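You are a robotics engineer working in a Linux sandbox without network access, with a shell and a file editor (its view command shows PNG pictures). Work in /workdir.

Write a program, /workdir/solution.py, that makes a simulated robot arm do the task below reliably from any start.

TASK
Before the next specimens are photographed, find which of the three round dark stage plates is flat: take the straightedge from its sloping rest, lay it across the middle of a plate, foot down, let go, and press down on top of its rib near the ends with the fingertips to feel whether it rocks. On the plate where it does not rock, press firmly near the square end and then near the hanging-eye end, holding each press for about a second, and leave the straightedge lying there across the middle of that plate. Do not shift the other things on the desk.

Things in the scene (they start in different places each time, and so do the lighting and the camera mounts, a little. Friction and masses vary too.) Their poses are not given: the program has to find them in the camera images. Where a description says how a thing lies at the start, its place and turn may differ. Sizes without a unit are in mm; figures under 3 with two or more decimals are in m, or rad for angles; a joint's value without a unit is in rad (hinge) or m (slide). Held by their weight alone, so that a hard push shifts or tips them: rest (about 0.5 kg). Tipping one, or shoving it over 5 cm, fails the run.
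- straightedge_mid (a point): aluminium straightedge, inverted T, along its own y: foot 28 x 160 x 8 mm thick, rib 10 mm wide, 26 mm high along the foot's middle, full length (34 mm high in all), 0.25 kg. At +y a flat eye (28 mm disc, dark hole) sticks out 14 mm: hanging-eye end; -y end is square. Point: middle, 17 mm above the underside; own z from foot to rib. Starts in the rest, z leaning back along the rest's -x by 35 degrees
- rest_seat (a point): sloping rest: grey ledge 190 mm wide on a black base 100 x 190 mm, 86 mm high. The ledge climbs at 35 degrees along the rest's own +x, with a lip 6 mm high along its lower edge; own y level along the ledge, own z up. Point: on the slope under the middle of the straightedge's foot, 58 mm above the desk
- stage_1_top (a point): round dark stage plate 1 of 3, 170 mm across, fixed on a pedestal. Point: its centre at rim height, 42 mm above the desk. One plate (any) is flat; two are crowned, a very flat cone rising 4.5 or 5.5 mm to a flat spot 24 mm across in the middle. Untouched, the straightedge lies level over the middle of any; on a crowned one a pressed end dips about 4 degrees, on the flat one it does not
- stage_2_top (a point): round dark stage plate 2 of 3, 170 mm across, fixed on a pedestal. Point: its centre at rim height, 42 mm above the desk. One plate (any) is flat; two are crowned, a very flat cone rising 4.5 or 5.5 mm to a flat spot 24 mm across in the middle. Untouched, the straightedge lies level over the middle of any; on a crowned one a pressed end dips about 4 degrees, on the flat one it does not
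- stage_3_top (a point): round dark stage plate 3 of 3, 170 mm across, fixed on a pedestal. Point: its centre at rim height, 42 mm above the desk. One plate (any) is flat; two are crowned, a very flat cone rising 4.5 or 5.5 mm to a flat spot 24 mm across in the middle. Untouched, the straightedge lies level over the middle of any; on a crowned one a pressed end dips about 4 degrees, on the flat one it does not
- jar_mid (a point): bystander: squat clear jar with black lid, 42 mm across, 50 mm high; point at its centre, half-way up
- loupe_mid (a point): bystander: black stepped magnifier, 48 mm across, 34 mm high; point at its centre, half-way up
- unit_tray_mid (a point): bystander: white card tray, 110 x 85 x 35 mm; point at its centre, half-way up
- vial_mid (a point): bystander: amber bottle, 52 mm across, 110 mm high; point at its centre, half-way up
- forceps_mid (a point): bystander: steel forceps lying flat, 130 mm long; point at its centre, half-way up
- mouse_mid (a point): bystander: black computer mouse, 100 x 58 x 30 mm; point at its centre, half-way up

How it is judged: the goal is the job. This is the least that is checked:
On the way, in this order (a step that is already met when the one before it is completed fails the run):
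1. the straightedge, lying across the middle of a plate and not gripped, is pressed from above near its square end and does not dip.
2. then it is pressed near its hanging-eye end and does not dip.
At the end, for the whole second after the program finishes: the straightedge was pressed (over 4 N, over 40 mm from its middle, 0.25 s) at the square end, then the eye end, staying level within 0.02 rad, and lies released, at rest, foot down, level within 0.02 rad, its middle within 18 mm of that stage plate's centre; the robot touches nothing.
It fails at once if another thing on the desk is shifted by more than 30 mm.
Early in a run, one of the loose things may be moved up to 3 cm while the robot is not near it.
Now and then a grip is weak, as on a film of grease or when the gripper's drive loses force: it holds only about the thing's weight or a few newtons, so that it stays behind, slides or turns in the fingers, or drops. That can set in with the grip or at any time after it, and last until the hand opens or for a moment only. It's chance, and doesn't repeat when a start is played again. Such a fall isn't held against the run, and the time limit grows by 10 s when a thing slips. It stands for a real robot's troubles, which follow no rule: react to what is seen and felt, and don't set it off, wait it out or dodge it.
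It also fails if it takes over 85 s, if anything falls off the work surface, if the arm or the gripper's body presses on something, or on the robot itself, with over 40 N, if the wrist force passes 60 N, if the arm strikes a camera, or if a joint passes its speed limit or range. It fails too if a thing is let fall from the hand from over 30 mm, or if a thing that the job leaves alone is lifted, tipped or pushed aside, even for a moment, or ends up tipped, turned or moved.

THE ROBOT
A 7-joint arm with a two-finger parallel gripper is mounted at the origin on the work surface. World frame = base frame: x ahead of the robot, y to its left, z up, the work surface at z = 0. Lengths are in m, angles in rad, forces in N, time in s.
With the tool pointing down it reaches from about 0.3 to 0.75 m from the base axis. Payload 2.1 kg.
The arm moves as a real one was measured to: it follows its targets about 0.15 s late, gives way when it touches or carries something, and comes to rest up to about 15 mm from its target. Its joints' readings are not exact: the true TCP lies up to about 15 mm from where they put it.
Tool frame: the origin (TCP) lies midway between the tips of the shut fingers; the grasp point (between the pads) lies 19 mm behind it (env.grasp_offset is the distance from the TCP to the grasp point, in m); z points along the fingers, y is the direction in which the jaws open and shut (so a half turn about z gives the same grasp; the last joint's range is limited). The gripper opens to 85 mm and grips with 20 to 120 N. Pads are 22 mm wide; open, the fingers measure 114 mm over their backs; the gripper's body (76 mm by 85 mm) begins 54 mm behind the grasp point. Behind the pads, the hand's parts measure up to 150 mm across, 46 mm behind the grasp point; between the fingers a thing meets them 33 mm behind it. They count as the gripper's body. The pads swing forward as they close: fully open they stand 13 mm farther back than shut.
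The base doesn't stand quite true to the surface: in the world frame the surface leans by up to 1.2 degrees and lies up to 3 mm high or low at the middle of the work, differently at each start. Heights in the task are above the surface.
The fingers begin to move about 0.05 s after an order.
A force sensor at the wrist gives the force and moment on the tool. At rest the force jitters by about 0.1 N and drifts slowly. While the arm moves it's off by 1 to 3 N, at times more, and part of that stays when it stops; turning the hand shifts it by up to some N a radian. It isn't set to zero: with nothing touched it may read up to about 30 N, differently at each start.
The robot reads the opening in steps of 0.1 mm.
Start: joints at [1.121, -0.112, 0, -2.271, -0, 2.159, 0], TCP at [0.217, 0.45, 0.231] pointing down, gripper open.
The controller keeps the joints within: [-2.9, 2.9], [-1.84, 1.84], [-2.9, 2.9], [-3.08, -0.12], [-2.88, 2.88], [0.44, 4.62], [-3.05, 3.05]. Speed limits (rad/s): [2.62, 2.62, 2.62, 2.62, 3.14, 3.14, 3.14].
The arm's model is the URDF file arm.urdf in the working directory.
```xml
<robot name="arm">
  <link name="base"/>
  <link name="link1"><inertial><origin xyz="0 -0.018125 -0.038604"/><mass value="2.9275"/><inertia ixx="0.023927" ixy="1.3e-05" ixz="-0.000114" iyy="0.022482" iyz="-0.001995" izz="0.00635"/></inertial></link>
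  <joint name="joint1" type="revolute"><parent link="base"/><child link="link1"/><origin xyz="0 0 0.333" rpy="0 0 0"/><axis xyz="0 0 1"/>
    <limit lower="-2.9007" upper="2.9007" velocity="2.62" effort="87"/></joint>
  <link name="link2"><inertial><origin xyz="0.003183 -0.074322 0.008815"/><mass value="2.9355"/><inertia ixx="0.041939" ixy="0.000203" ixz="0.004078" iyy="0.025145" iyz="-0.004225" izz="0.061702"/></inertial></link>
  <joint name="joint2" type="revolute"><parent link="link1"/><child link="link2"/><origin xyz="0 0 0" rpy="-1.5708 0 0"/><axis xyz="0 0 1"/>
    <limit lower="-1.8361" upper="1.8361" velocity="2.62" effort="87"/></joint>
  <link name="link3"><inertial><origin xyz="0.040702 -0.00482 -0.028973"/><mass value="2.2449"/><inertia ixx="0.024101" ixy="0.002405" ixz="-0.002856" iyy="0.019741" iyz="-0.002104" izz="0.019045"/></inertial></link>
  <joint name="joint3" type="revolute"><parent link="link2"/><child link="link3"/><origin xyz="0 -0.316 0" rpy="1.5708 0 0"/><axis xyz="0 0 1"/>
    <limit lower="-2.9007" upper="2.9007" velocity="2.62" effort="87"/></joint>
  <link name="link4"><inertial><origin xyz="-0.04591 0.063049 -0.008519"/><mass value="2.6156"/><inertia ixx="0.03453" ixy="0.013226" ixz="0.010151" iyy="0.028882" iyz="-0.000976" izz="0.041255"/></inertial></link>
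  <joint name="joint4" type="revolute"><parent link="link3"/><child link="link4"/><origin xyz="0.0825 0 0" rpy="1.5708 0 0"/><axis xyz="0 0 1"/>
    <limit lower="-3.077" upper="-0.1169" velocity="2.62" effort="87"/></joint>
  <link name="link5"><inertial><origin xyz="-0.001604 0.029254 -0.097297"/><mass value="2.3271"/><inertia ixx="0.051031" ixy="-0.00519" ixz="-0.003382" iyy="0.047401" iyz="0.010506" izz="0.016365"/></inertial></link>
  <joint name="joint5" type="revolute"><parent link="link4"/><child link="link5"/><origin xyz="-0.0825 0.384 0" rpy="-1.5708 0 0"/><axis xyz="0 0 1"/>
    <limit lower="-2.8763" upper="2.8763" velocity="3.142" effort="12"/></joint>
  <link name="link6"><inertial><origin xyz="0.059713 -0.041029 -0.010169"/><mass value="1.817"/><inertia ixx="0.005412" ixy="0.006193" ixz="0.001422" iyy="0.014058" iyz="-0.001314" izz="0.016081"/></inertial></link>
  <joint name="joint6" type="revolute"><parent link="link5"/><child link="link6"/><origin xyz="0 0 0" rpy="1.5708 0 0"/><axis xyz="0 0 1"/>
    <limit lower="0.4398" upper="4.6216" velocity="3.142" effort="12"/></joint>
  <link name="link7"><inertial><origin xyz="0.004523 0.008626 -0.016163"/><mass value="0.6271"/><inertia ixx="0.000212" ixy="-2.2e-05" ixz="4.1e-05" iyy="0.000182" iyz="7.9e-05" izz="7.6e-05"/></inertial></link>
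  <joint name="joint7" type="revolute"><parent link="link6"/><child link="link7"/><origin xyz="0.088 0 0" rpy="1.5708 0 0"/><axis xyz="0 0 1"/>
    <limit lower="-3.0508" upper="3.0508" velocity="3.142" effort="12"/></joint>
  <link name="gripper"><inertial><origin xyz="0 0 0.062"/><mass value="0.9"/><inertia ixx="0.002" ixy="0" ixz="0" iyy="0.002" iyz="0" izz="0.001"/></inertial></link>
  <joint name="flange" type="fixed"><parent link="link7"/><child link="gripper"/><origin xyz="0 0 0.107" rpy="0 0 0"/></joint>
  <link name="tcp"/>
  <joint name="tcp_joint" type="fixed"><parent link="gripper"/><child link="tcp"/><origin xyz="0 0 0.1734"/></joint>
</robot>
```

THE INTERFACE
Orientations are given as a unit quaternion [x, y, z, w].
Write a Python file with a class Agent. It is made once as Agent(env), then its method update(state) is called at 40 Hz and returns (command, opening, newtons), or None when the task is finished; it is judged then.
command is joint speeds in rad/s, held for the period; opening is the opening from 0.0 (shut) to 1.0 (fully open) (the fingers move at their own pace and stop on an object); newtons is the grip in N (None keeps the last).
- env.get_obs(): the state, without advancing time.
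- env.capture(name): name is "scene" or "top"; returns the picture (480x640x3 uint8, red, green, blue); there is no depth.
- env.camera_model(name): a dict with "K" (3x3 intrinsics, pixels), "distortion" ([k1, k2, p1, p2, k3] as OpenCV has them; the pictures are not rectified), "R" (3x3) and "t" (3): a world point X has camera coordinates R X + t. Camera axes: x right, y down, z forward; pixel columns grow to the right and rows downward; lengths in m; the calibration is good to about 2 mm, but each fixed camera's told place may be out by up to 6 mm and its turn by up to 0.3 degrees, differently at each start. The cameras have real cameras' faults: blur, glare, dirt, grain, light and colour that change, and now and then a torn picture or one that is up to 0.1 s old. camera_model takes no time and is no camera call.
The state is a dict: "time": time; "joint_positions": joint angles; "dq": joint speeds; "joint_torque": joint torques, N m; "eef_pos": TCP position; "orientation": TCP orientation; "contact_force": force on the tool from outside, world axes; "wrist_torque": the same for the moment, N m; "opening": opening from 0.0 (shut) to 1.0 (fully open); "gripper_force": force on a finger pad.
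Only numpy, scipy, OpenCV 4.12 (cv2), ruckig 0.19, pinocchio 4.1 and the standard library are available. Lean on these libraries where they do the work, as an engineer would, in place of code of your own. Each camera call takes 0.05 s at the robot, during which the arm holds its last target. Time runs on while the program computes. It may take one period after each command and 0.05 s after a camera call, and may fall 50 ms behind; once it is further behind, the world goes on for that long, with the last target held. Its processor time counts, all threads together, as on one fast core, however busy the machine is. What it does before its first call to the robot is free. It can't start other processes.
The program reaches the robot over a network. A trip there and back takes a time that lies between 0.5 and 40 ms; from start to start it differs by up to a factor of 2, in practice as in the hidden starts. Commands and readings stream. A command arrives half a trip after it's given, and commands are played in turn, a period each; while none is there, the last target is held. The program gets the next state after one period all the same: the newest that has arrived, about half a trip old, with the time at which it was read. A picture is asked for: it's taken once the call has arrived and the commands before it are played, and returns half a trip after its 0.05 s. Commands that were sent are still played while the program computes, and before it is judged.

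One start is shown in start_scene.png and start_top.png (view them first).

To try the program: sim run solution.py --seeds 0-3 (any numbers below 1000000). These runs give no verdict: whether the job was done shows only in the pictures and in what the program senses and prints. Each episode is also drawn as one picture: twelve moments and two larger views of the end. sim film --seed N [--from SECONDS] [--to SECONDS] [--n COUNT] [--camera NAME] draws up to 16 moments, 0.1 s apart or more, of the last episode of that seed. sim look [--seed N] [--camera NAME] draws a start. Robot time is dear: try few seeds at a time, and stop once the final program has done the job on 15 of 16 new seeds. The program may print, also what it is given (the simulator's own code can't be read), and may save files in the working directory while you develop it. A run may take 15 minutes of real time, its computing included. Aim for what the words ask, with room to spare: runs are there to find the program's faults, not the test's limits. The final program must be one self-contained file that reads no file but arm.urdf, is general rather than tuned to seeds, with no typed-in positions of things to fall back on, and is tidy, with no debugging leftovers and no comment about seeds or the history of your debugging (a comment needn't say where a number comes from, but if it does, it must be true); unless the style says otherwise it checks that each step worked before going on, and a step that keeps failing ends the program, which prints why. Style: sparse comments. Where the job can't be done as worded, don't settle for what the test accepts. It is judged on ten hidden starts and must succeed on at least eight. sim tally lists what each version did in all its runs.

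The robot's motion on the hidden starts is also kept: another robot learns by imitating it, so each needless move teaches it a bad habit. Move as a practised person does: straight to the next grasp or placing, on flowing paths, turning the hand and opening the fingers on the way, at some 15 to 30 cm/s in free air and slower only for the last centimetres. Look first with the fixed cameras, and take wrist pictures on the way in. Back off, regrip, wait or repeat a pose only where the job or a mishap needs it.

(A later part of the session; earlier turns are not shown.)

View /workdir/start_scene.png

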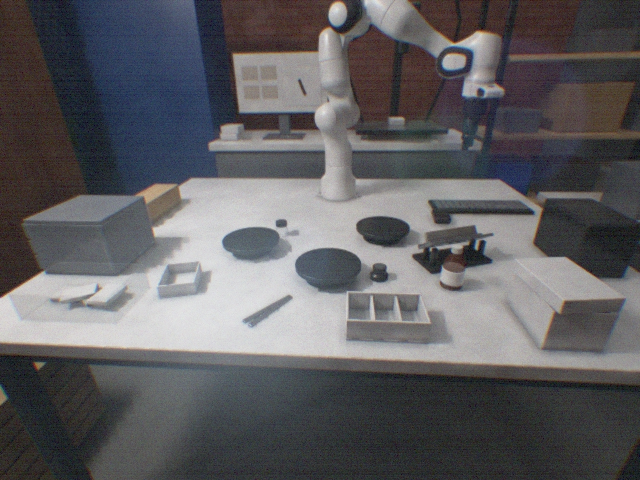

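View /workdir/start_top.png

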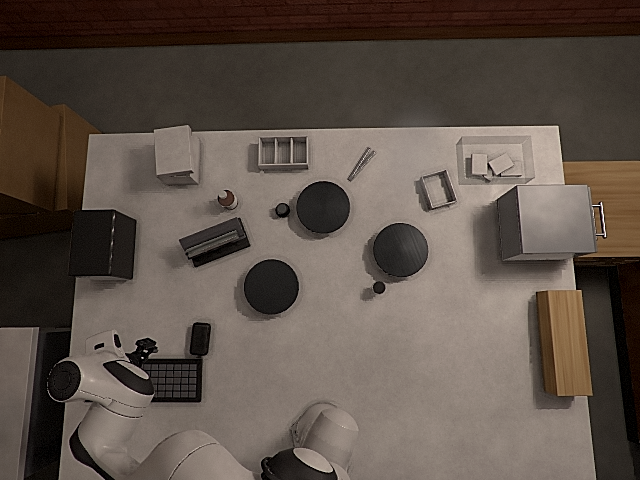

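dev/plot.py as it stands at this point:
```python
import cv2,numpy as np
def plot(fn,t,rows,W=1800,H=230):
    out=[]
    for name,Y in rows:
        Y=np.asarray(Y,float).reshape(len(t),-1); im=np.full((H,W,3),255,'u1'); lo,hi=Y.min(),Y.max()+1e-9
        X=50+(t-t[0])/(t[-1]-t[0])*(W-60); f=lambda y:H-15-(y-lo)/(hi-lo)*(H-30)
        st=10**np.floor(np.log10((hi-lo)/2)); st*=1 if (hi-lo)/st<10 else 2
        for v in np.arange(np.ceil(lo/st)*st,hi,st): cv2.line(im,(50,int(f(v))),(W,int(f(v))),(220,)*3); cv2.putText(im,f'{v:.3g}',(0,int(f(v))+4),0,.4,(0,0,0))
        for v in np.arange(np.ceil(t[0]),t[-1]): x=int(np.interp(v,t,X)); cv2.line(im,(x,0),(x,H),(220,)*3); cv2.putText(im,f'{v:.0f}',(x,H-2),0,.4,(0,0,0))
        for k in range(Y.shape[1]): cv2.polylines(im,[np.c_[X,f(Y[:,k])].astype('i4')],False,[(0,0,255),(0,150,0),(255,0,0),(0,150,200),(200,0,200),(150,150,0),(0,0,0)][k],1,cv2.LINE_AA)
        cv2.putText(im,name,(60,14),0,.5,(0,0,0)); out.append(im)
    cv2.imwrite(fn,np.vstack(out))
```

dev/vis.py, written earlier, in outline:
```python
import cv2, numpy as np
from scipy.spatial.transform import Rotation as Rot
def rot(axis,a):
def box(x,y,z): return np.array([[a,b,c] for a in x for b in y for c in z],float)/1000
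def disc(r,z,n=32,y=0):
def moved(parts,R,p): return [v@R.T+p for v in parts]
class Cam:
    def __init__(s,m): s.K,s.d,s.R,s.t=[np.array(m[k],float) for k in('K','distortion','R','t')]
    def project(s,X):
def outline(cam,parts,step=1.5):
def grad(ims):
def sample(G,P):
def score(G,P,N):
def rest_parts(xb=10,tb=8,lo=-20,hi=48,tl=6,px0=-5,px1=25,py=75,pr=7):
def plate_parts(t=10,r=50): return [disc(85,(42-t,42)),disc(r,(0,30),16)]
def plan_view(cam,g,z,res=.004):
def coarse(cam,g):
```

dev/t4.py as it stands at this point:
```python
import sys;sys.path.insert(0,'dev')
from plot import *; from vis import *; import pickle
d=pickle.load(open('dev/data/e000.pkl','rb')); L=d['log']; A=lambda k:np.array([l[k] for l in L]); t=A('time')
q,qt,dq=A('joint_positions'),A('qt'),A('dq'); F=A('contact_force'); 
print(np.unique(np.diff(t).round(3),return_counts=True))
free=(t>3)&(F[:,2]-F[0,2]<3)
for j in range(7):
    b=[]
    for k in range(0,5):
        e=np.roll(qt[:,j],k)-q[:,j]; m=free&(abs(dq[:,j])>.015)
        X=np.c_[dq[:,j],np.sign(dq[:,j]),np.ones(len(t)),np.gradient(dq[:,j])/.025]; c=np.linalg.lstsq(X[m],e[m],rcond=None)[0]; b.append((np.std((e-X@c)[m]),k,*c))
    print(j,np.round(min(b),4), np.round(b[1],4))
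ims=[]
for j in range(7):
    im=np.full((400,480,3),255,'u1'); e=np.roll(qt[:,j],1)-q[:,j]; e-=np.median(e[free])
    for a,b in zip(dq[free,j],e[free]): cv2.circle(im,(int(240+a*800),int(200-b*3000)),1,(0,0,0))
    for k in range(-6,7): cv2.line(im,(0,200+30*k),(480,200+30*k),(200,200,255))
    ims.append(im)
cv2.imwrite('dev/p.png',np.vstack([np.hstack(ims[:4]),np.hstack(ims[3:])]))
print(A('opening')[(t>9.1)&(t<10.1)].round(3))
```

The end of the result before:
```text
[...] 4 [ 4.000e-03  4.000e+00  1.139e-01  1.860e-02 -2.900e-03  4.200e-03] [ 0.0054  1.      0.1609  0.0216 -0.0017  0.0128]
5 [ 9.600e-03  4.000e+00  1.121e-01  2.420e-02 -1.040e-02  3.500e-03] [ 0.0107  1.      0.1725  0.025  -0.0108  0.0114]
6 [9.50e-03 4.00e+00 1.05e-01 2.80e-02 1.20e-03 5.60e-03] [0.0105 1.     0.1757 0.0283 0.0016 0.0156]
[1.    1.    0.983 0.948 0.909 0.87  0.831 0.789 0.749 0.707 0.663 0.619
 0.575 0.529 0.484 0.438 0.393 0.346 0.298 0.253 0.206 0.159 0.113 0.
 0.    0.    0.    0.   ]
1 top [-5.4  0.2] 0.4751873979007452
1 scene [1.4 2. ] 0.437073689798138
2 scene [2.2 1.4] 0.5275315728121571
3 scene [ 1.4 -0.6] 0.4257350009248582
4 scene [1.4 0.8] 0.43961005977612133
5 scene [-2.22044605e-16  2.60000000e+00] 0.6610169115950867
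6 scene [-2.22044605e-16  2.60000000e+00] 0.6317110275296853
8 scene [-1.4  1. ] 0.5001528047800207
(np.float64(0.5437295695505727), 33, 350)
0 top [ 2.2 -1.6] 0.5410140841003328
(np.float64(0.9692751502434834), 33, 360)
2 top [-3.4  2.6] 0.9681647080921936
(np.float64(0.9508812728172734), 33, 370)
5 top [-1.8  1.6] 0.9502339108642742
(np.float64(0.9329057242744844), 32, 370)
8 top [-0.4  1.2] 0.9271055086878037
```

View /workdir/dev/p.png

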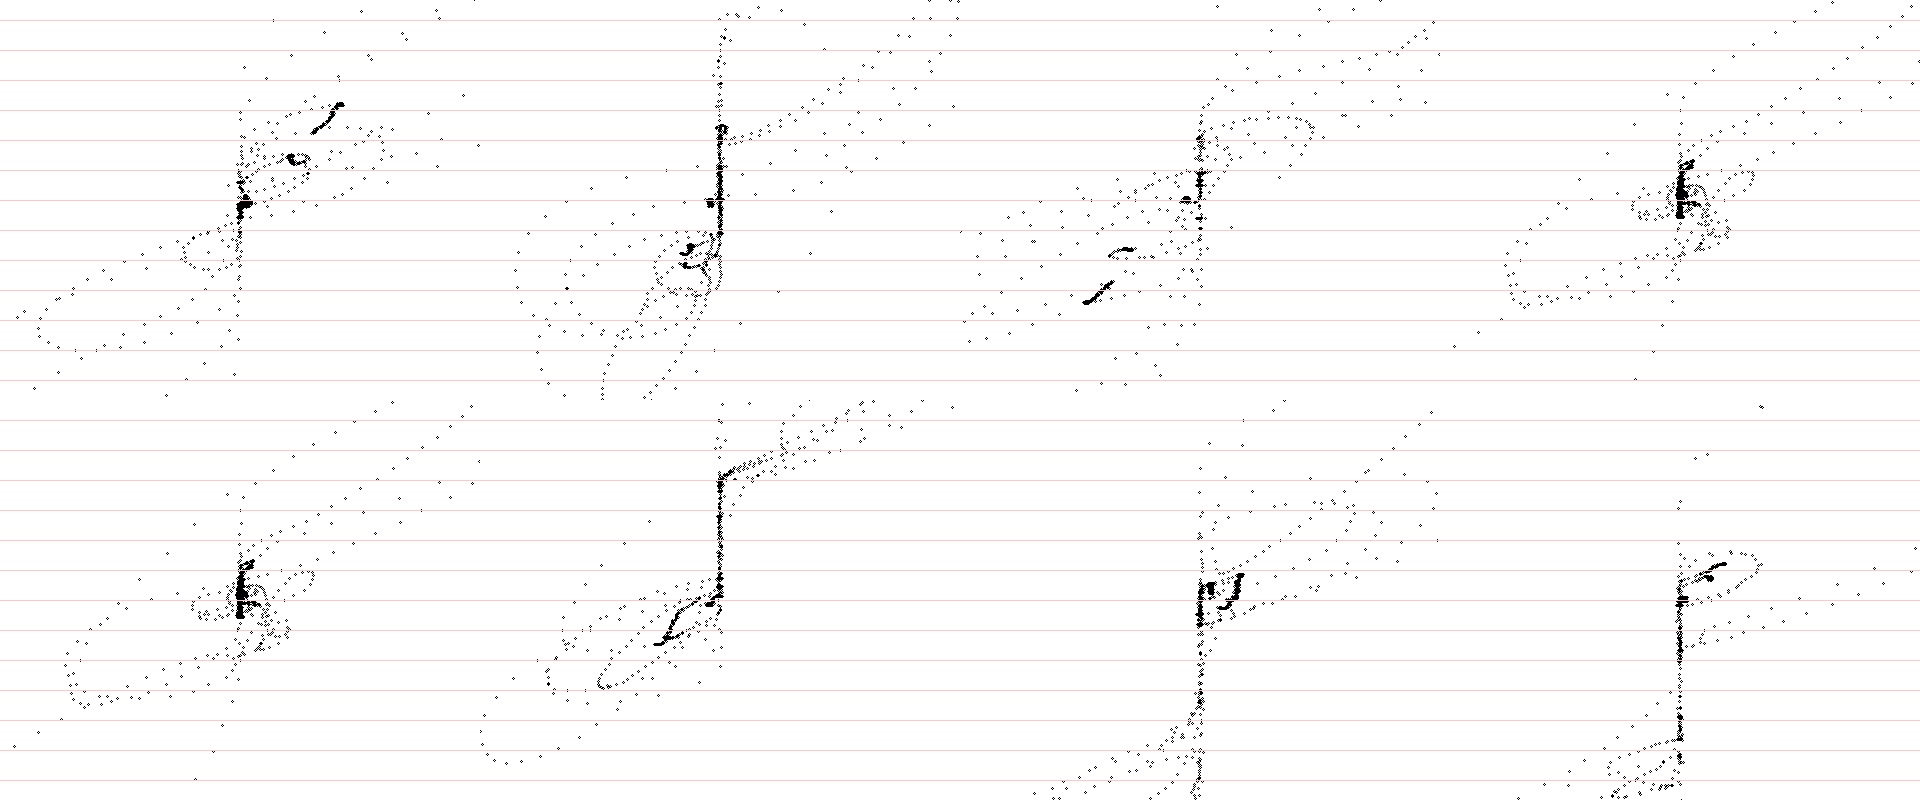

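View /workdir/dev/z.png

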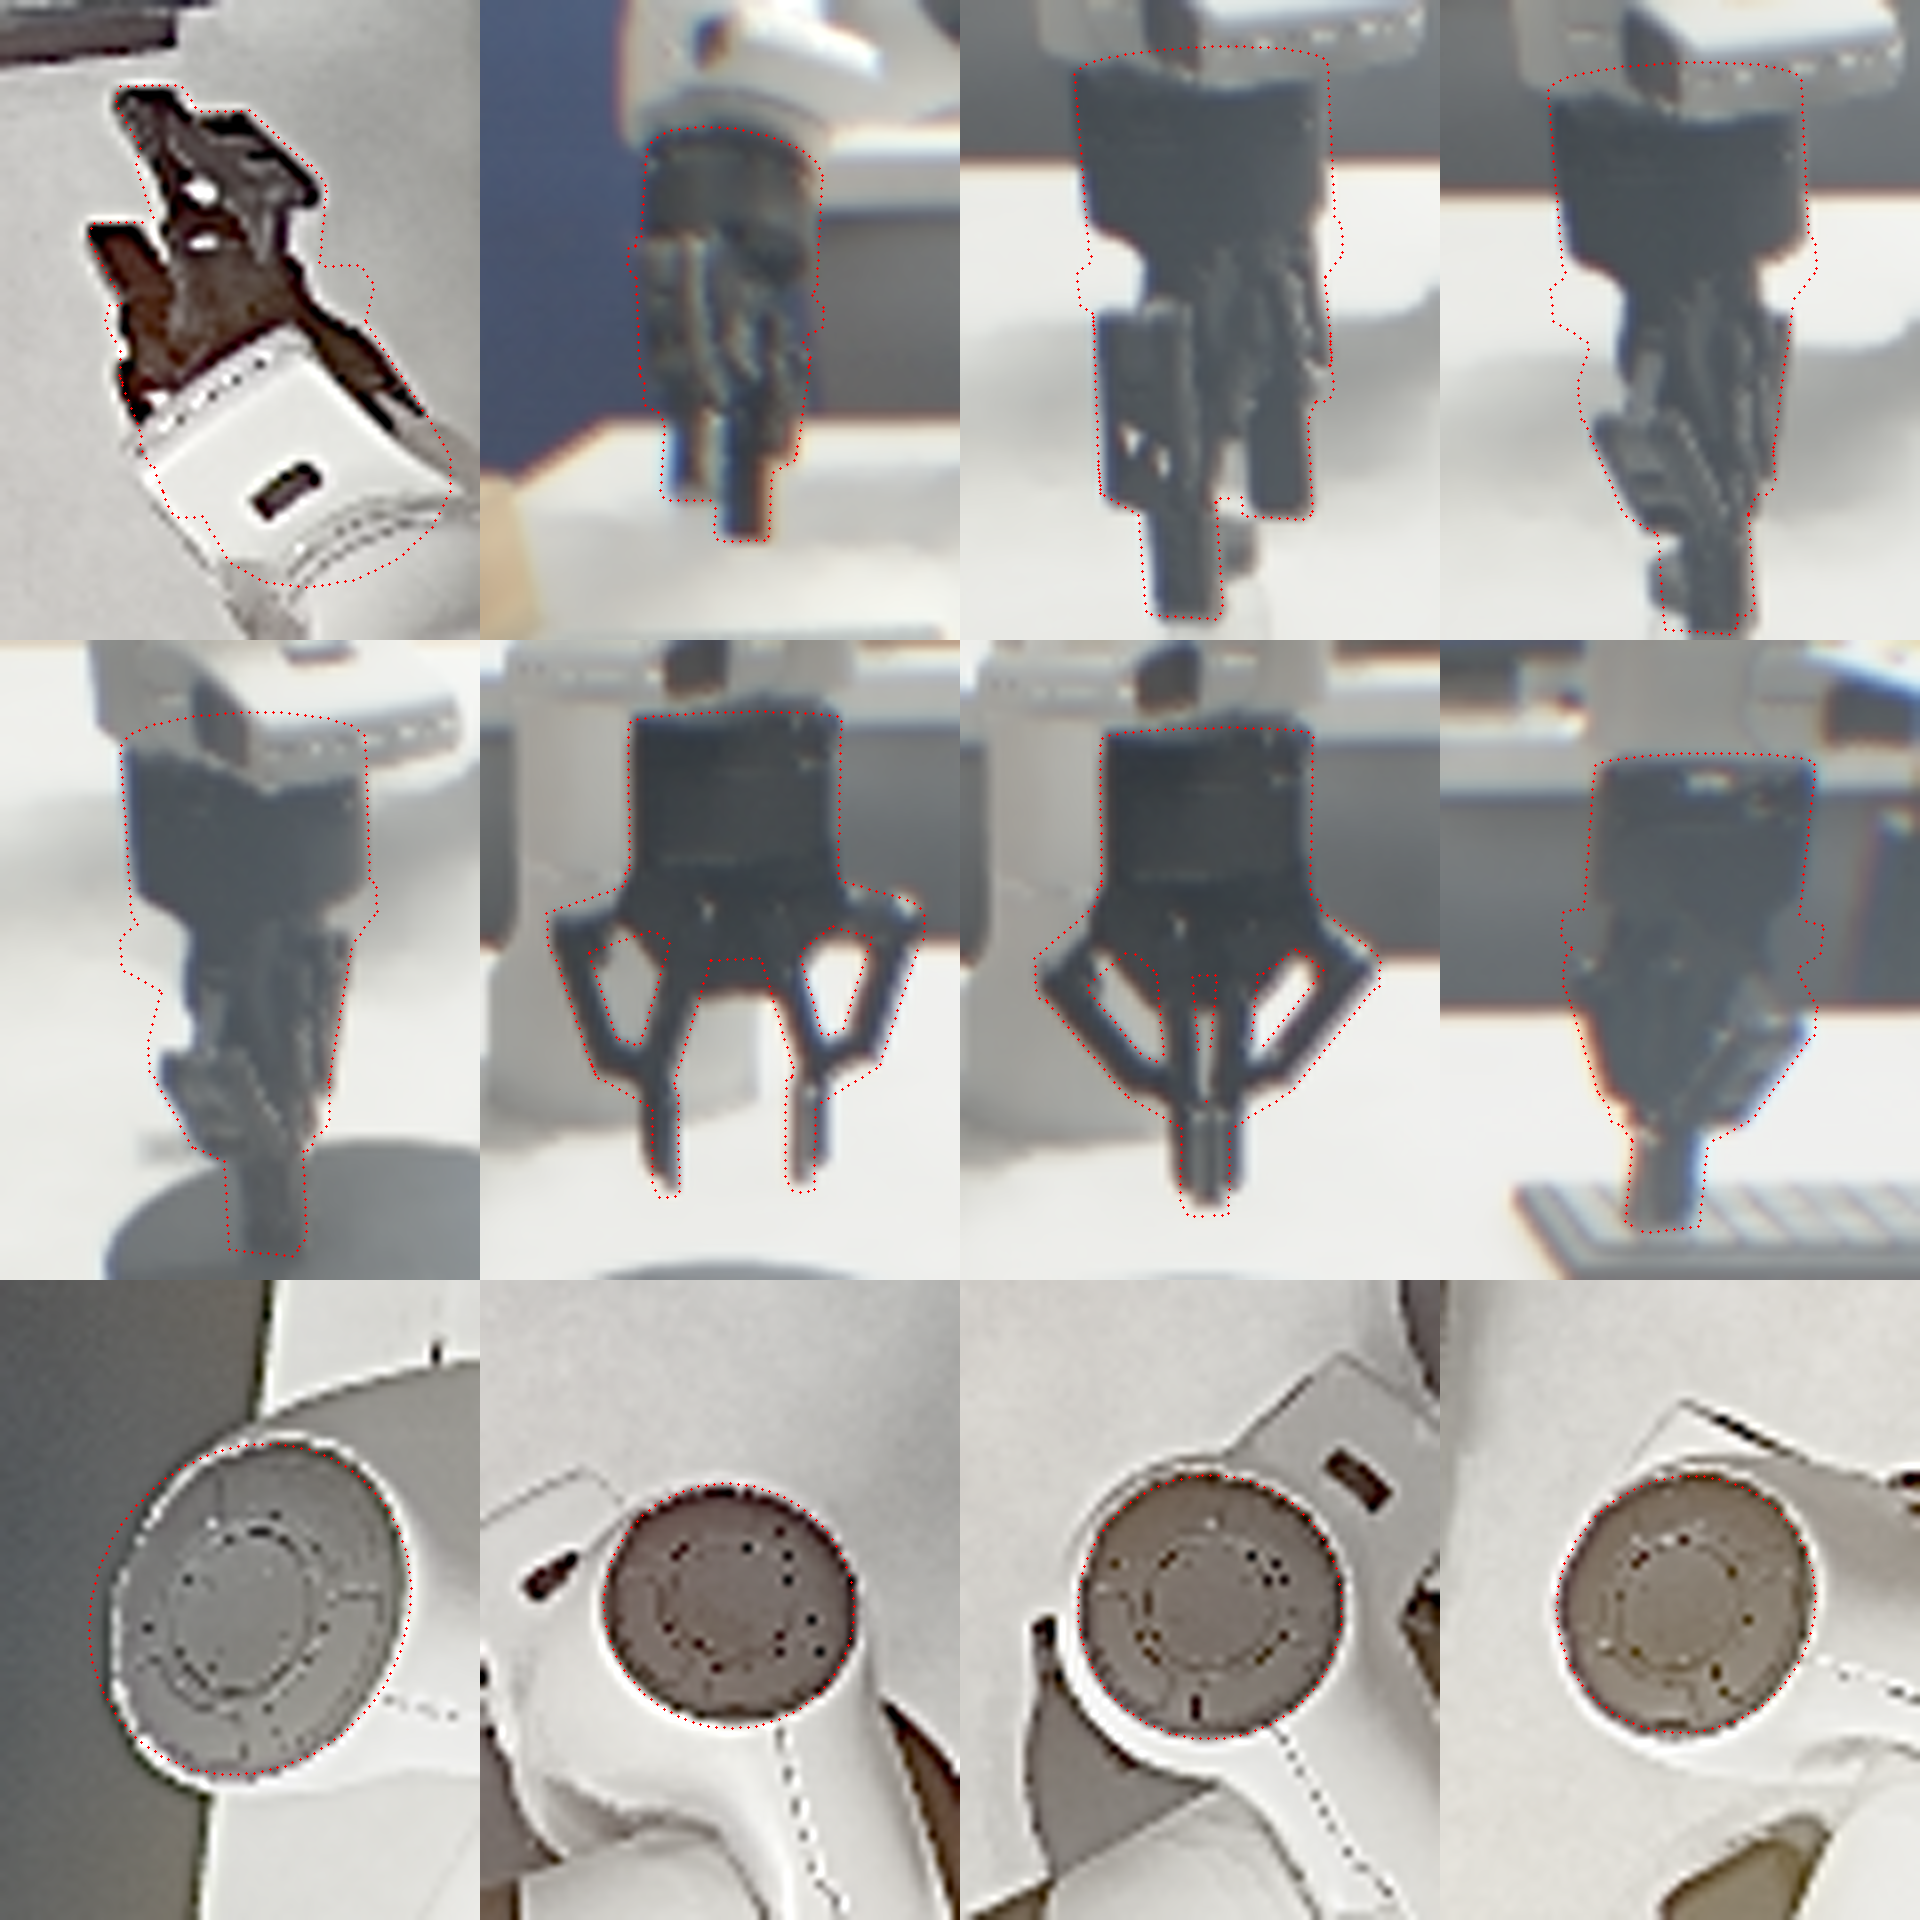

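```bash
cd /workdir; cat > dev/t6.py <<'E'
import sys;sys.path.insert(0,'dev')
from plot import *; from vis import *; import pickle, pinocchio as pin
from scipy.optimize import least_squares
m=pin.buildModelFromUrdf('arm.urdf'); D=m.createData()
d=pickle.load(open('dev/data/e000.pkl','rb')); L=d['log']; A=lambda k:np.array([l[k] for l in L]); t=A('time')
q,qt,dq=A('joint_positions'),A('qt'),A('dq'); F=A('contact_force'); 
off=0
for i in range(len(t)):
    off+=max(0,-3.08-(qt[i,3]+off)); qt[i,3]+=off
print(off)
J=np.array([pin.computeFrameJacobian(m,D,x,m.getFrameId('gripper'),pin.LOCAL_WORLD_ALIGNED) for x in q])
Jt=np.array([pin.computeFrameJacobian(m,D,x,m.getFrameId('tcp'),pin.LOCAL_WORLD_ALIGNED) for x in q])
M=np.array([pin.crba(m,D,x) for x in q]); dd=np.gradient(dq,axis=0)/.025
Ff=(F-F[0])*(F[:,2]-F[0,2]>3)[:,None]*(t>10)[:,None]
ext=np.einsum('nij,ni->nj',Jt[:,:3],Ff)
mv=(abs(dq)>.015)&(t>3)[:,None]
def res(x,k,full=False):
    Kq,Kd,fr=x[:7],x[7:14],x[14:21]; kx,kr,dx,dr,arm=x[21:26]
    e=np.roll(qt,int(k),0)*(1-k%1)+np.roll(qt,int(k)+1,0)*(k%1)-q
    w=np.einsum('nij,nj->ni',J,e)*np.repeat([kx,kr],3)-np.einsum('nij,nj->ni',J,dq)*np.repeat([dx,dr],3)
    tau=Kq*e-Kd*dq+np.einsum('nij,ni->nj',J,w)-np.einsum('nij,nj->ni',M,dd)-arm*dd+ext
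    if full: return tau
    return (tau-fr*np.sign(dq)-x[26:33])[mv]
x0=np.r_[40,30,50,25,35,25,10,4,6,5,5,3,2,1,np.ones(7)*.5,400,15,37,2,.1,np.zeros(7)]
for k in(1,1.5,2,2.5,3,3.5,4):
    fix=least_squares(lambda y:res(np.r_[x0[:14],y[:7],x0[21:25],y[7:]],k),np.r_[x0[14:21],x0[25:]],loss='soft_l1',f_scale=.2)
    s=least_squares(lambda x:res(x,k),x0,loss='soft_l1',f_scale=.2)
    print(k,'fix',round(fix.cost,1),fix.x.round(2),'\n  free',round(s.cost,1),s.x.round(2).tolist())
    if k==2.5: xb=np.r_[x0[:14],fix.x[:7],x0[21:25],fix.x[7:]]
tau=res(xb,2.5,True)
plot('dev/p.png',t[130:],[(f'j{j}',np.c_[tau[:,j].clip(-3,3),dq[:,j].clip(-.1,.1)*10][130:]) for j in range(7)],H=190)
E
python3 dev/t6.py
```

View /workdir/dev/p.png

```text
0.09205152350134327
1 fix 380.3 [ 1.58  1.37  1.78  0.74  1.24  1.11  0.79  0.39 -0.29  0.61  1.4  -0.13
  0.23 -0.38 -0.08] 
  free 64.0 [7.67, 17.07, 3.96, 3.04, -0.52, 3.31, -2.48, 1.62, 4.44, 0.17, 0.93, -0.14, 0.57, -0.35, 0.21, 0.44, 0.38, 0.36, 0.01, 0.07, -0.05, 323.11, 0.89, 41.5, 0.07, -0.04, 0.24, 0.08, 0.61, -0.03, 0.02, 0.05, -0.01]
1.5 fix 309.0 [ 1.47  1.21  1.48  0.56  1.17  1.11  0.75  0.32 -0.24  0.48  1.24 -0.1
  0.19 -0.38 -0.05] 
  free 62.5 [9.21, 18.26, 5.34, 4.46, 0.38, 4.63, -2.35, 1.8, 4.67, 0.35, 1.27, -0.02, 0.71, -0.29, 0.25, 0.46, 0.41, 0.4, 0.04, 0.12, -0.04, 357.98, 1.4, 42.06, 0.15, -0.03, 0.25, 0.08, 0.67, -0.03, 0.02, 0.04, -0.01]
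2 fix 247.3 [ 1.35  1.06  1.23  0.37  1.1   1.11  0.71  0.25 -0.18  0.36  1.07 -0.06
  0.14 -0.38 -0.02] 
  free 61.6 [10.95, 19.57, 7.0, 6.06, 1.49, 6.15, -2.26, 2.0, 4.92, 0.55, 1.63, 0.12, 0.83, -0.23, 0.29, 0.49, 0.44, 0.43, 0.07, 0.17, -0.03, 399.4, 2.06, 42.56, 0.23, -0.02, 0.26, 0.08, 0.73, -0.03, 0.02, 0.03, -0.02]
2.5 fix 206.3 [ 1.21  0.92  0.98  0.15  1.03  1.12  0.67  0.19 -0.14  0.25  0.88  0.07
  0.09 -0.39 -0.  ] 
  free 62.2 [12.61, 21.03, 8.62, 7.49, 2.41, 7.6, -2.46, 2.14, 5.19, 0.71, 1.93, 0.22, 0.91, -0.21, 0.34, 0.51, 0.47, 0.46, 0.09, 0.22, -0.02, 440.7, 2.7, 42.07, 0.28, -0.02, 0.27, 0.08, 0.79, -0.03, 0.02, 0.02, -0.02]
3 fix 191.5 [ 1.07  0.81  0.7  -0.02  0.95  1.12  0.63  0.13 -0.11  0.18  0.72  0.2
  0.05 -0.4   0.02] 
  free 64.9 [13.98, 22.74, 10.0, 8.52, 3.2, 9.1, -3.03, 2.21, 5.51, 0.81, 2.16, 0.28, 0.95, -0.23, 0.38, 0.54, 0.49, 0.49, 0.11, 0.27, -0.03, 486.87, 3.36, 41.17, 0.32, -0.03, 0.28, 0.07, 0.84, -0.02, 0.03, 0.01, -0.02]
3.5 fix 198.6 [ 0.93  0.73  0.42 -0.18  0.87  1.11  0.59  0.09 -0.08  0.13  0.55  0.31
  0.   -0.4   0.04] 
  free 70.1 [14.89, 24.67, 10.66, 8.87, 3.69, 10.42, -3.92, 2.18, 5.86, 0.81, 2.25, 0.29, 0.94, -0.27, 0.41, 0.56, 0.49, 0.5, 0.13, 0.32, -0.04, 527.45, 3.91, 38.78, 0.32, -0.04, 0.28, 0.07, 0.88, -0.03, 0.03, -0.0, -0.02]
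4 fix 232.2 [ 0.8   0.67  0.14 -0.35  0.8   1.1   0.51  0.05 -0.05  0.1   0.39  0.42
 -0.04 -0.39  0.06] 
  free 78.7 [15.23, 26.9, 10.64, 8.46, 4.63, 11.85, -4.9, 2.08, 6.27, 0.73, 2.25, 0.35, 0.9, -0.3, 0.44, 0.58, 0.47, 0.5, 0.15, 0.37, -0.06, 568.69, 4.54, 35.61, 0.32, -0.05, 0.29, 0.05, 0.91, -0.03, 0.03, -0.02, -0.03]
```

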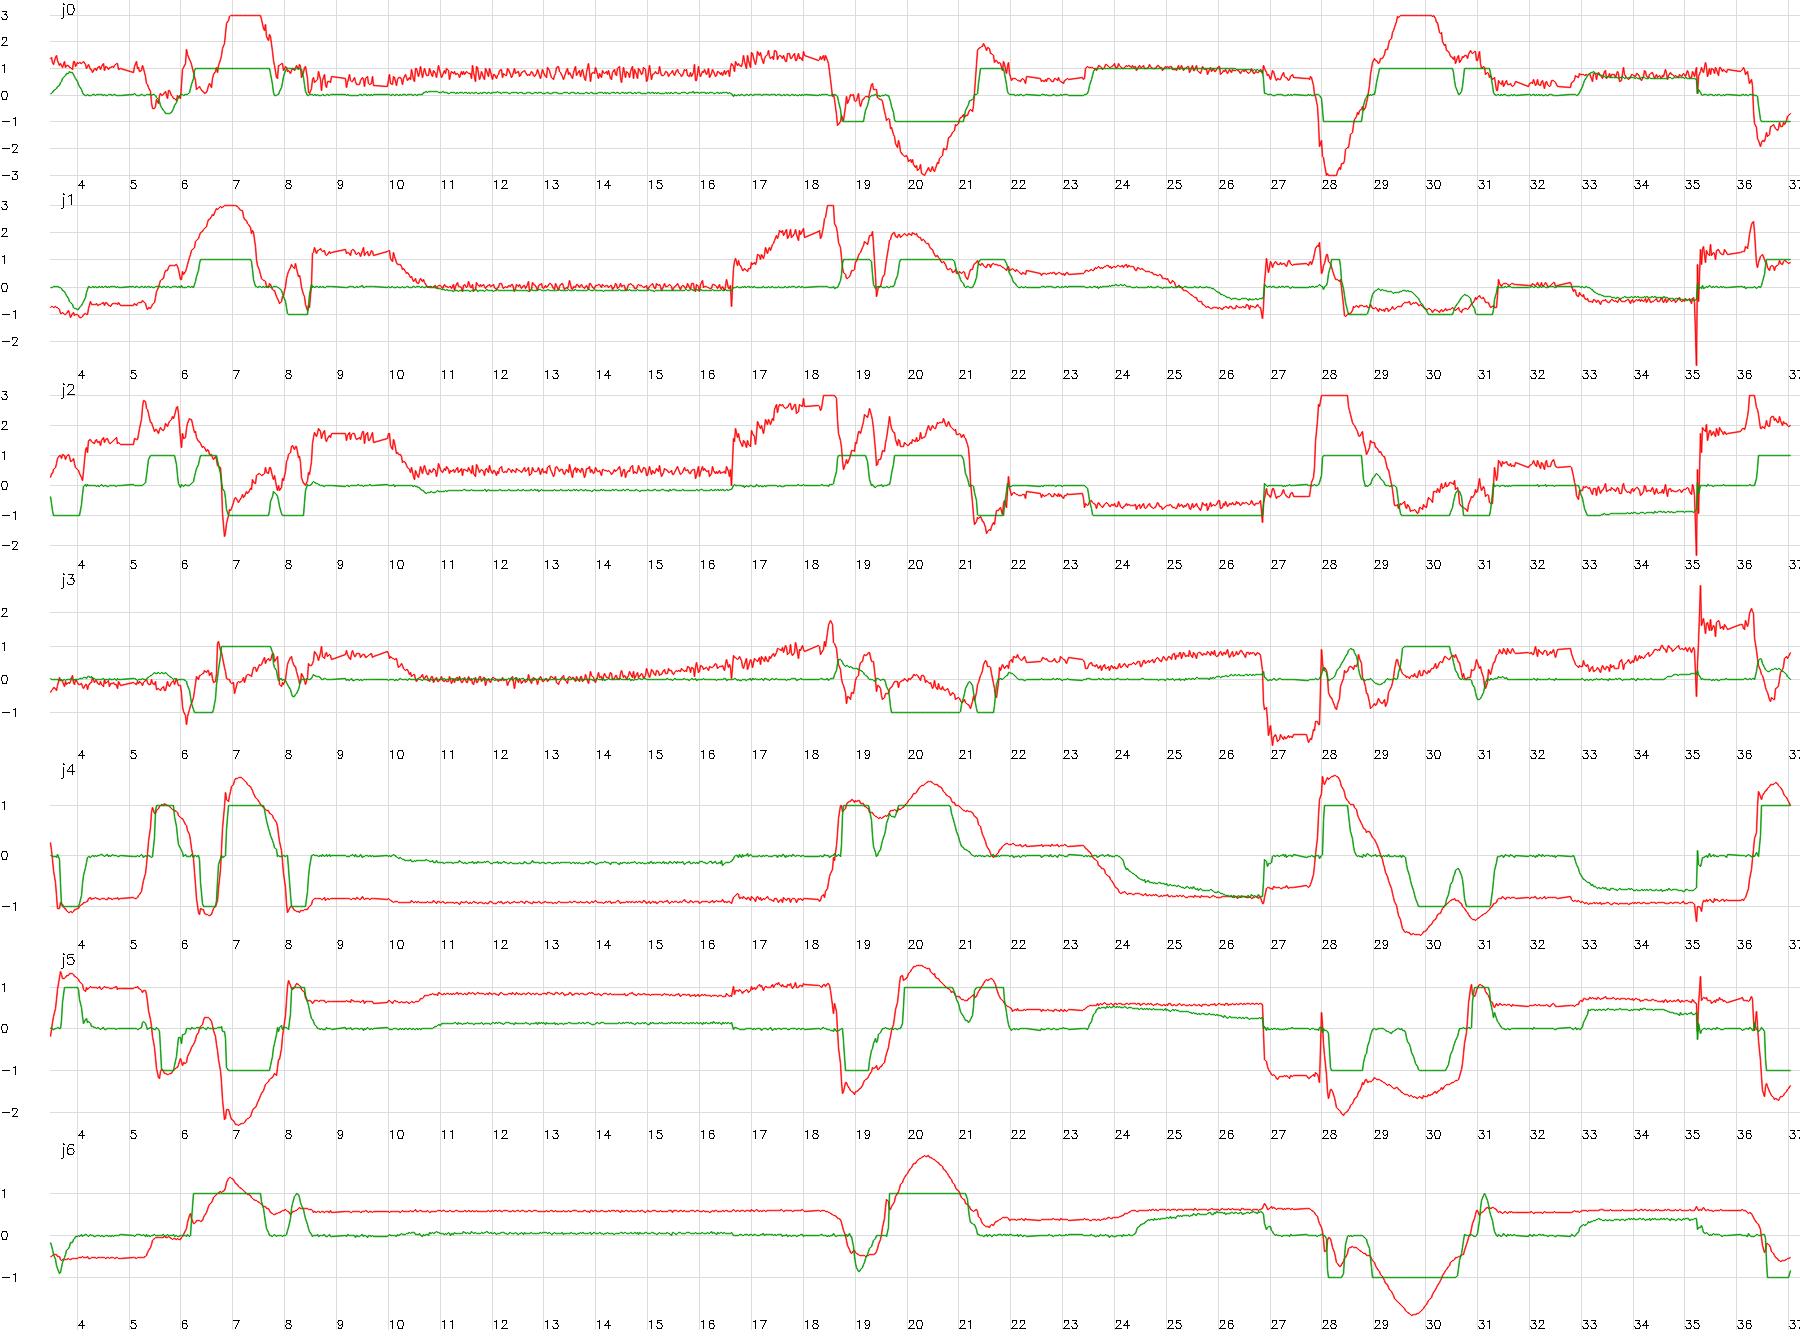

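```bash
cd /workdir; cat > dev/t7.py <<'E'
exec(open('dev/t6.py').read().split('def res')[0])
T=A('joint_torque')-np.array([pin.computeGeneralizedGravity(m,D,x).copy() for x in q])
def sh(x,k): return np.roll(x,int(k),0)*(1-k%1)+np.roll(x,int(k)+1,0)*(k%1)
def feats(k,J):
    e=sh(qt,k)-q; I=np.eye(7); c=[]
    for v in(e,-dq):
        c+=[v*I[j] for j in range(7)]
        for a,b in((0,3),(3,6)): c.append(np.einsum('nij,ni->nj',J[:,a:b],np.einsum('nij,nj->ni',J[:,a:b],v)))
    c+=[np.ones_like(q)*I[j] for j in range(7)]+[np.tanh(dq/.01)*I[j] for j in range(7)]+[J[:,2],Jt[:,2]]
    return np.stack(c,-1)
ok=t>3
for nm,JJ in(('fl',J),('tcp',Jt)):
  for k in (1,2,2.5,3,3.5,4):
    X=feats(k,JJ); c=np.linalg.lstsq(X[ok].reshape(-1,X.shape[-1]),T[ok].ravel(),rcond=None)[0]; r=(X@c-T)[ok]; print(nm,k,r.std(0).round(2),c.round(1).tolist())
X=feats(2.5,J); c=np.linalg.lstsq(X[ok].reshape(-1,X.shape[-1]),T[ok].ravel(),rcond=None)[0]
plot('dev/p.png',t[130:],[(f'j{j}',np.c_[T[:,j],dq[:,j].clip(-.1,.1)*10,(X@c)[:,j]][130:]) for j in range(7)],H=190)
E
python3 dev/t7.py
```

View /workdir/dev/p.png

```text
0.09205152350134327
fl 1 [0.46 0.52 0.71 0.43 0.26 0.23 0.15] [16.1, 22.2, 17.0, 14.3, 22.3, 18.0, 6.7, 402.7, 6.2, 3.3, 4.3, 2.3, 3.7, 2.9, 2.7, 1.0, 47.5, 1.5, 0.1, -0.5, -0.3, 0.5, -0.1, 0.0, 0.0, 0.4, 0.1, 0.0, 0.2, 0.2, 0.3, 0.2, -1.3, 2.2]
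fl 2 [0.39 0.39 0.56 0.35 0.2  0.17 0.12] [22.6, 23.7, 24.6, 20.3, 27.3, 20.4, 7.9, 506.9, 8.8, 4.0, 4.9, 3.3, 4.9, 3.4, 2.7, 1.0, 49.5, 1.8, 0.0, -0.5, -0.3, 0.5, -0.1, 0.0, -0.0, 0.2, 0.1, -0.0, 0.1, 0.1, 0.2, 0.1, -1.0, 1.7]
fl 2.5 [0.34 0.32 0.47 0.31 0.16 0.14 0.1 ] [26.7, 24.7, 29.2, 23.5, 29.6, 21.4, 8.4, 563.0, 10.2, 4.3, 5.2, 3.7, 5.4, 3.5, 2.5, 1.0, 49.1, 1.9, -0.0, -0.4, -0.3, 0.6, -0.0, 0.0, -0.0, 0.2, 0.1, -0.0, 0.1, 0.1, 0.2, 0.1, -0.8, 1.3]
fl 3 [0.29 0.25 0.36 0.26 0.12 0.11 0.07] [31.4, 25.7, 34.7, 27.0, 31.8, 22.1, 8.7, 625.5, 11.7, 4.7, 5.5, 4.2, 5.9, 3.5, 2.3, 1.0, 47.9, 2.0, -0.1, -0.4, -0.3, 0.6, -0.0, 0.0, -0.0, 0.1, 0.1, -0.0, 0.0, 0.0, 0.1, 0.1, -0.5, 0.9]
fl 3.5 [0.23 0.18 0.26 0.22 0.08 0.09 0.06] [35.8, 27.0, 40.0, 29.8, 33.5, 22.7, 8.8, 681.5, 13.0, 4.8, 5.9, 4.5, 6.2, 3.4, 2.1, 0.9, 44.8, 2.0, -0.1, -0.4, -0.3, 0.6, -0.0, 0.0, -0.0, 0.0, 0.1, -0.0, 0.0, 0.0, 0.1, 0.0, -0.2, 0.4]
fl 4 [0.19 0.12 0.16 0.18 0.04 0.07 0.05] [39.5, 28.5, 45.2, 32.2, 34.8, 23.0, 8.7, 737.8, 14.3, 4.8, 6.4, 4.7, 6.4, 3.3, 1.8, 0.8, 40.6, 2.0, -0.2, -0.3, -0.3, 0.6, 0.0, 0.1, -0.0, -0.0, 0.1, 0.0, 0.0, 0.0, 0.0, 0.0, 0.2, -0.1]
tcp 1 [0.6  0.59 0.93 0.5  0.34 0.22 0.21] [22.7, 35.4, 23.4, 5.4, 20.2, 20.8, 11.7, 292.5, -5.8, 4.2, 6.9, 3.7, 1.7, 2.3, 3.2, 1.7, 29.0, -0.6, 0.2, -0.4, -0.1, 0.4, -0.2, -0.1, 0.0, 0.3, -0.0, 0.3, 0.4, 0.2, 0.2, 0.3, 0.4, 0.4]
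tcp 2 [0.59 0.51 0.85 0.51 0.33 0.2  0.2 ] [29.6, 40.7, 34.7, 8.6, 23.6, 24.3, 14.2, 343.3, -6.9, 4.8, 7.8, 5.0, 2.4, 2.6, 3.2, 1.7, 26.8, -0.7, 0.2, -0.3, -0.1, 0.4, -0.1, -0.1, 0.0, 0.2, -0.1, 0.3, 0.3, 0.1, 0.1, 0.2, 0.3, 0.3]
tcp 2.5 [0.59 0.47 0.8  0.51 0.32 0.2  0.19] [33.3, 43.6, 41.7, 10.5, 25.1, 25.8, 15.4, 366.4, -7.4, 5.0, 8.2, 5.7, 2.7, 2.7, 3.1, 1.7, 24.5, -0.6, 0.1, -0.3, -0.1, 0.5, -0.1, -0.1, -0.0, 0.2, -0.1, 0.3, 0.3, 0.1, 0.1, 0.2, 0.2, 0.2]
tcp 3 [0.6  0.43 0.75 0.53 0.32 0.21 0.19] [37.0, 46.6, 50.2, 12.8, 26.5, 26.9, 16.5, 388.7, -7.8, 5.2, 8.6, 6.5, 3.1, 2.7, 2.9, 1.7, 21.6, -0.6, 0.1, -0.2, -0.1, 0.5, -0.1, -0.1, -0.0, 0.1, -0.1, 0.3, 0.2, 0.1, 0.1, 0.2, 0.2, 0.2]
tcp 3.5 [0.61 0.41 0.71 0.54 0.32 0.22 0.18] [39.9, 49.6, 58.5, 15.0, 27.4, 27.7, 17.4, 405.7, -8.0, 5.1, 9.0, 6.9, 3.4, 2.6, 2.6, 1.6, 17.8, -0.5, 0.1, -0.2, -0.0, 0.5, -0.1, -0.1, -0.0, 0.1, -0.1, 0.3, 0.2, 0.1, 0.0, 0.1, 0.1, 0.1]
tcp 4 [0.63 0.41 0.68 0.56 0.31 0.25 0.17] [41.3, 52.4, 67.0, 17.0, 28.1, 28.0, 18.0, 419.7, -8.1, 4.8, 9.3, 7.3, 3.7, 2.5, 2.2, 1.5, 13.6, -0.5, 0.1, -0.1, 0.0, 0.5, -0.1, -0.1, -0.0, 0.1, -0.2, 0.3, 0.2, 0.1, 0.0, 0.1, 0.1, 0.1]
```

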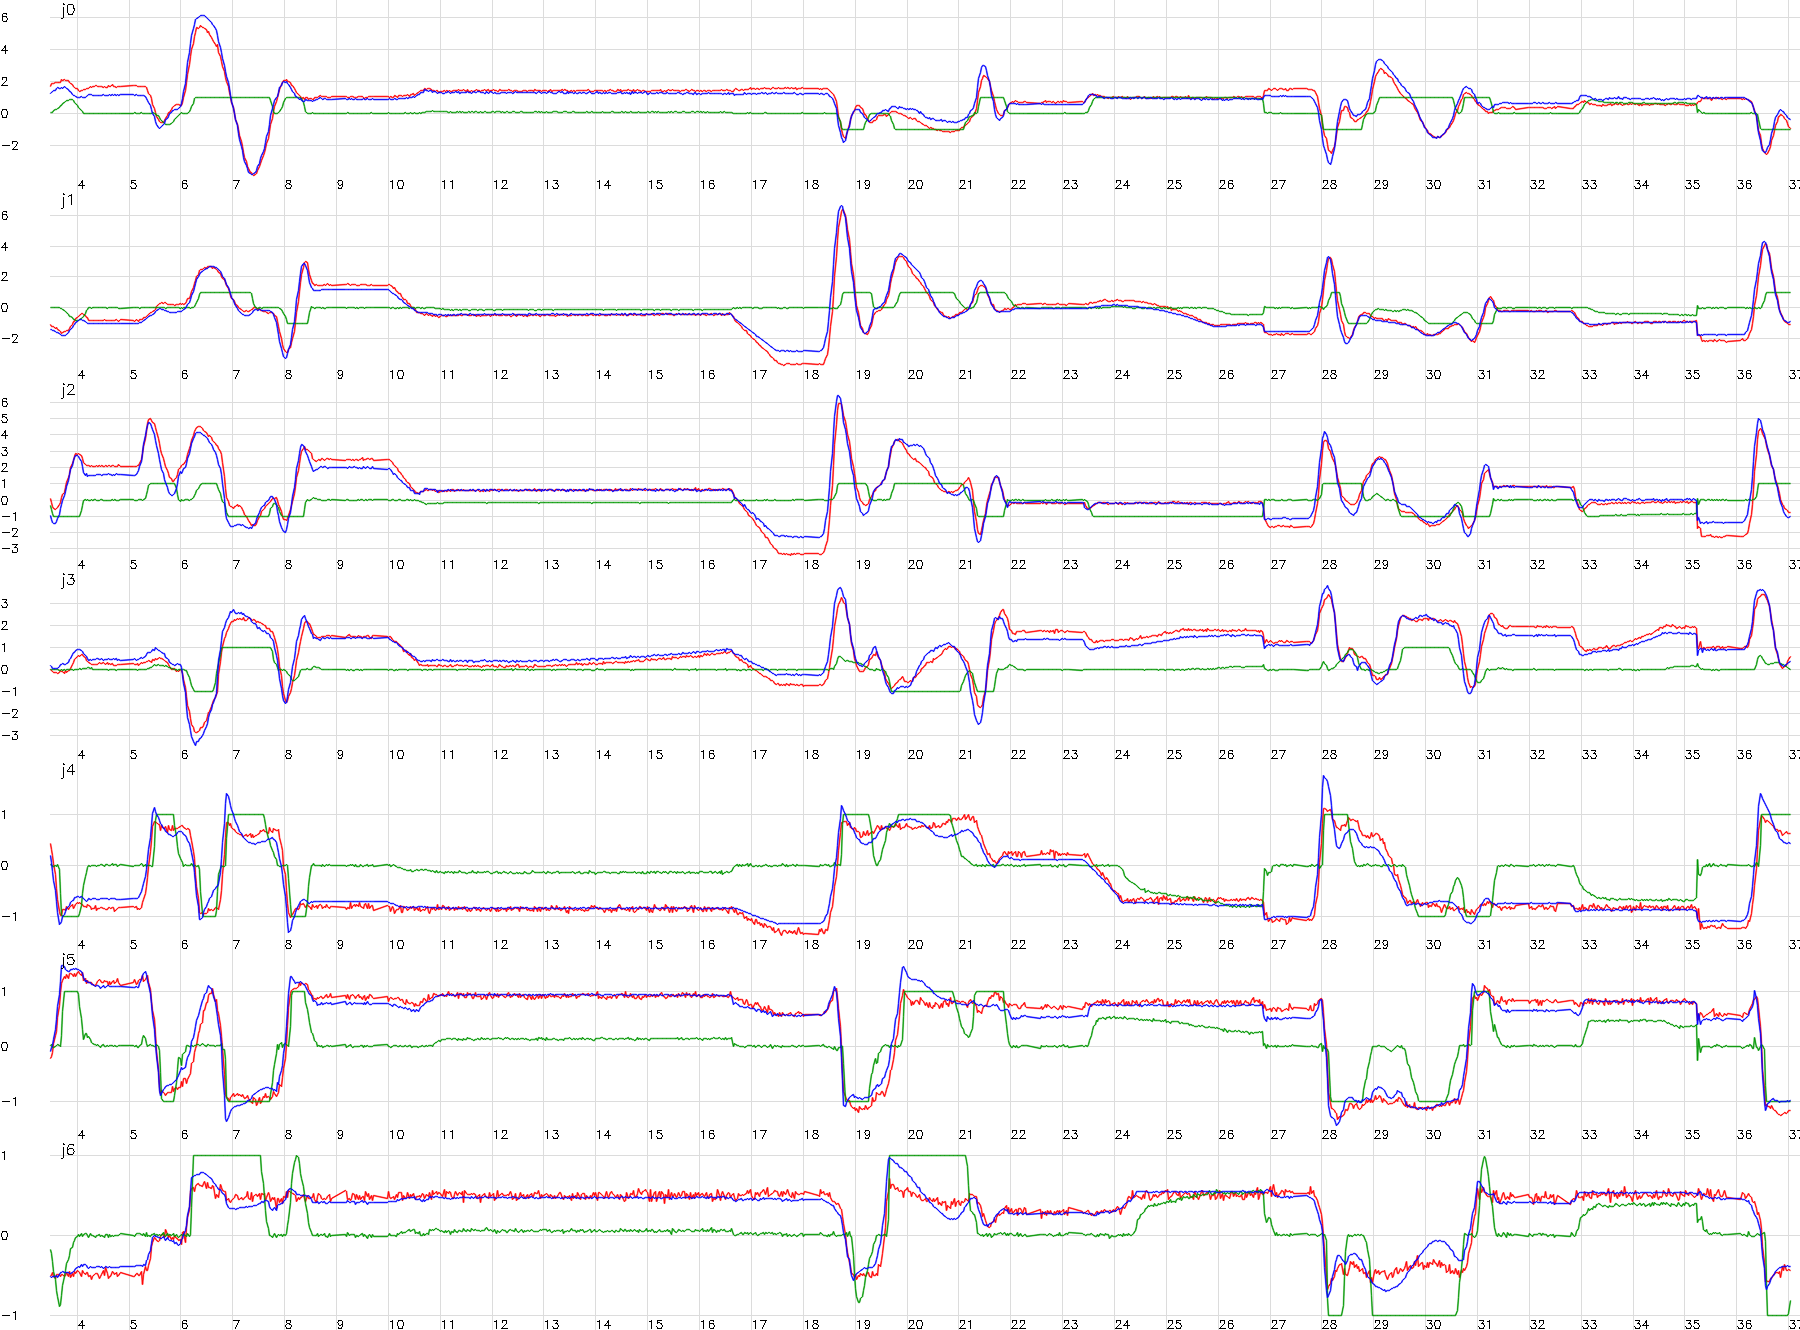

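```bash
cd /workdir; cat > dev/t8.py <<'E'
exec(open('dev/t7.py').read().split('for nm')[0])
for k in (4,4.3,4.6,5,5.5):
    X=feats(k,J)[...,:25]; c=np.linalg.lstsq(X[ok].reshape(-1,X.shape[-1]),T[ok].ravel(),rcond=None)[0]; r=(X@c-T)[ok]; print(k,r.std(0).round(2),c.round(1).tolist())
R=A('joint_torque')-np.array([pin.rnea(m,D,a,b,c).copy() for a,b,c in zip(q,dq,dd)])
G=A('joint_torque')-T
for j in range(7):
    s=mv[:,j]&(Ff[:,2]==0); X=np.c_[np.sign(dq[:,j]),dq[:,j],dd[:,j],np.ones(len(t)),G[:,j],abs(G[:,j])*np.sign(dq[:,j])]
    for n in(4,5,6):
        c=np.linalg.lstsq(X[s,:n],R[s,j],rcond=None)[0]; print(j,c.round(3),(X[s,:n]@c-R[s,j]).std().round(2))
E
python3 dev/t8.py
```

```text
0.09205152350134327
4 [0.19 0.12 0.16 0.19 0.04 0.08 0.05] [39.4, 28.9, 45.4, 32.3, 34.8, 23.6, 9.0, 738.8, 14.5, 4.8, 6.3, 4.7, 6.4, 3.2, 1.8, 0.8, 40.5, 2.0, -0.2, -0.3, -0.2, 0.7, 0.0, 0.1, -0.0]
4.3 [0.19 0.11 0.14 0.18 0.04 0.08 0.05] [40.3, 30.0, 47.7, 33.1, 35.1, 23.6, 8.8, 763.2, 15.0, 4.7, 6.5, 4.7, 6.4, 3.0, 1.6, 0.7, 36.8, 1.9, -0.2, -0.3, -0.3, 0.7, 0.0, 0.1, -0.0]
4.6 [0.2  0.13 0.16 0.18 0.05 0.08 0.06] [40.6, 31.2, 49.5, 33.6, 35.3, 23.5, 8.6, 786.2, 15.4, 4.4, 6.7, 4.5, 6.4, 2.8, 1.4, 0.7, 32.8, 1.9, -0.2, -0.3, -0.3, 0.6, 0.0, 0.1, -0.0]
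5 [0.24 0.18 0.25 0.21 0.07 0.1  0.07] [39.9, 32.7, 50.8, 33.7, 35.2, 23.3, 8.2, 813.4, 16.0, 4.0, 7.0, 4.1, 6.2, 2.5, 1.1, 0.6, 26.8, 1.7, -0.2, -0.3, -0.3, 0.6, 0.0, 0.1, -0.0]
5.5 [0.3  0.24 0.35 0.26 0.1  0.12 0.09] [38.2, 34.5, 50.9, 33.2, 35.0, 23.1, 7.9, 831.1, 16.3, 3.4, 7.1, 3.4, 5.8, 2.0, 0.7, 0.5, 18.2, 1.5, -0.2, -0.3, -0.3, 0.6, 0.0, 0.0, -0.0]
0 [ 0.786 -0.13   0.125  0.146] 0.38
0 [ 0.786 -0.13   0.125  0.146 -0.   ] 0.38
0 [ 0.786 -0.13   0.125  0.146 -0.     0.   ] 0.38
1 [ 0.96   0.175  0.314 -0.074] 0.39
1 [ 0.984 -0.043  0.244 -0.662  0.033] 0.24
1 [ 0.691 -0.16   0.216 -0.695  0.035  0.017] 0.18
2 [ 0.999 -0.248  0.098  1.122] 0.53
2 [ 0.914 -0.104  0.086 -0.351  0.074] 0.27
2 [ 0.65   0.002  0.084 -0.488  0.08   0.012] 0.26
3 [0.744 0.153 0.152 0.869] 0.43
3 [ 0.748  0.244  0.146 -0.306  0.079] 0.24
3 [ 0.278  0.18   0.165 -0.217  0.073  0.032] 0.19
4 [ 0.763  0.051  0.022 -0.012] 0.09
4 [ 0.819 -0.124  0.019  0.483 -0.696] 0.05
4 [ 0.878 -0.138  0.019  0.516 -0.736 -0.08 ] 0.05
5 [ 0.884  0.036  0.05  -0.051] 0.11
5 [ 0.943  0.     0.059 -1.905  0.707] 0.06
5 [ 9.400e-01  0.000e+00  5.900e-02 -1.905e+00  7.070e-01  1.000e-03] 0.06
6 [ 0.491 -0.031  0.031  0.016] 0.04
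6 [ 0.491 -0.031  0.031  0.016 -0.013] 0.04
6 [ 0.481 -0.037  0.028  0.019  0.551  2.813] 0.04
```

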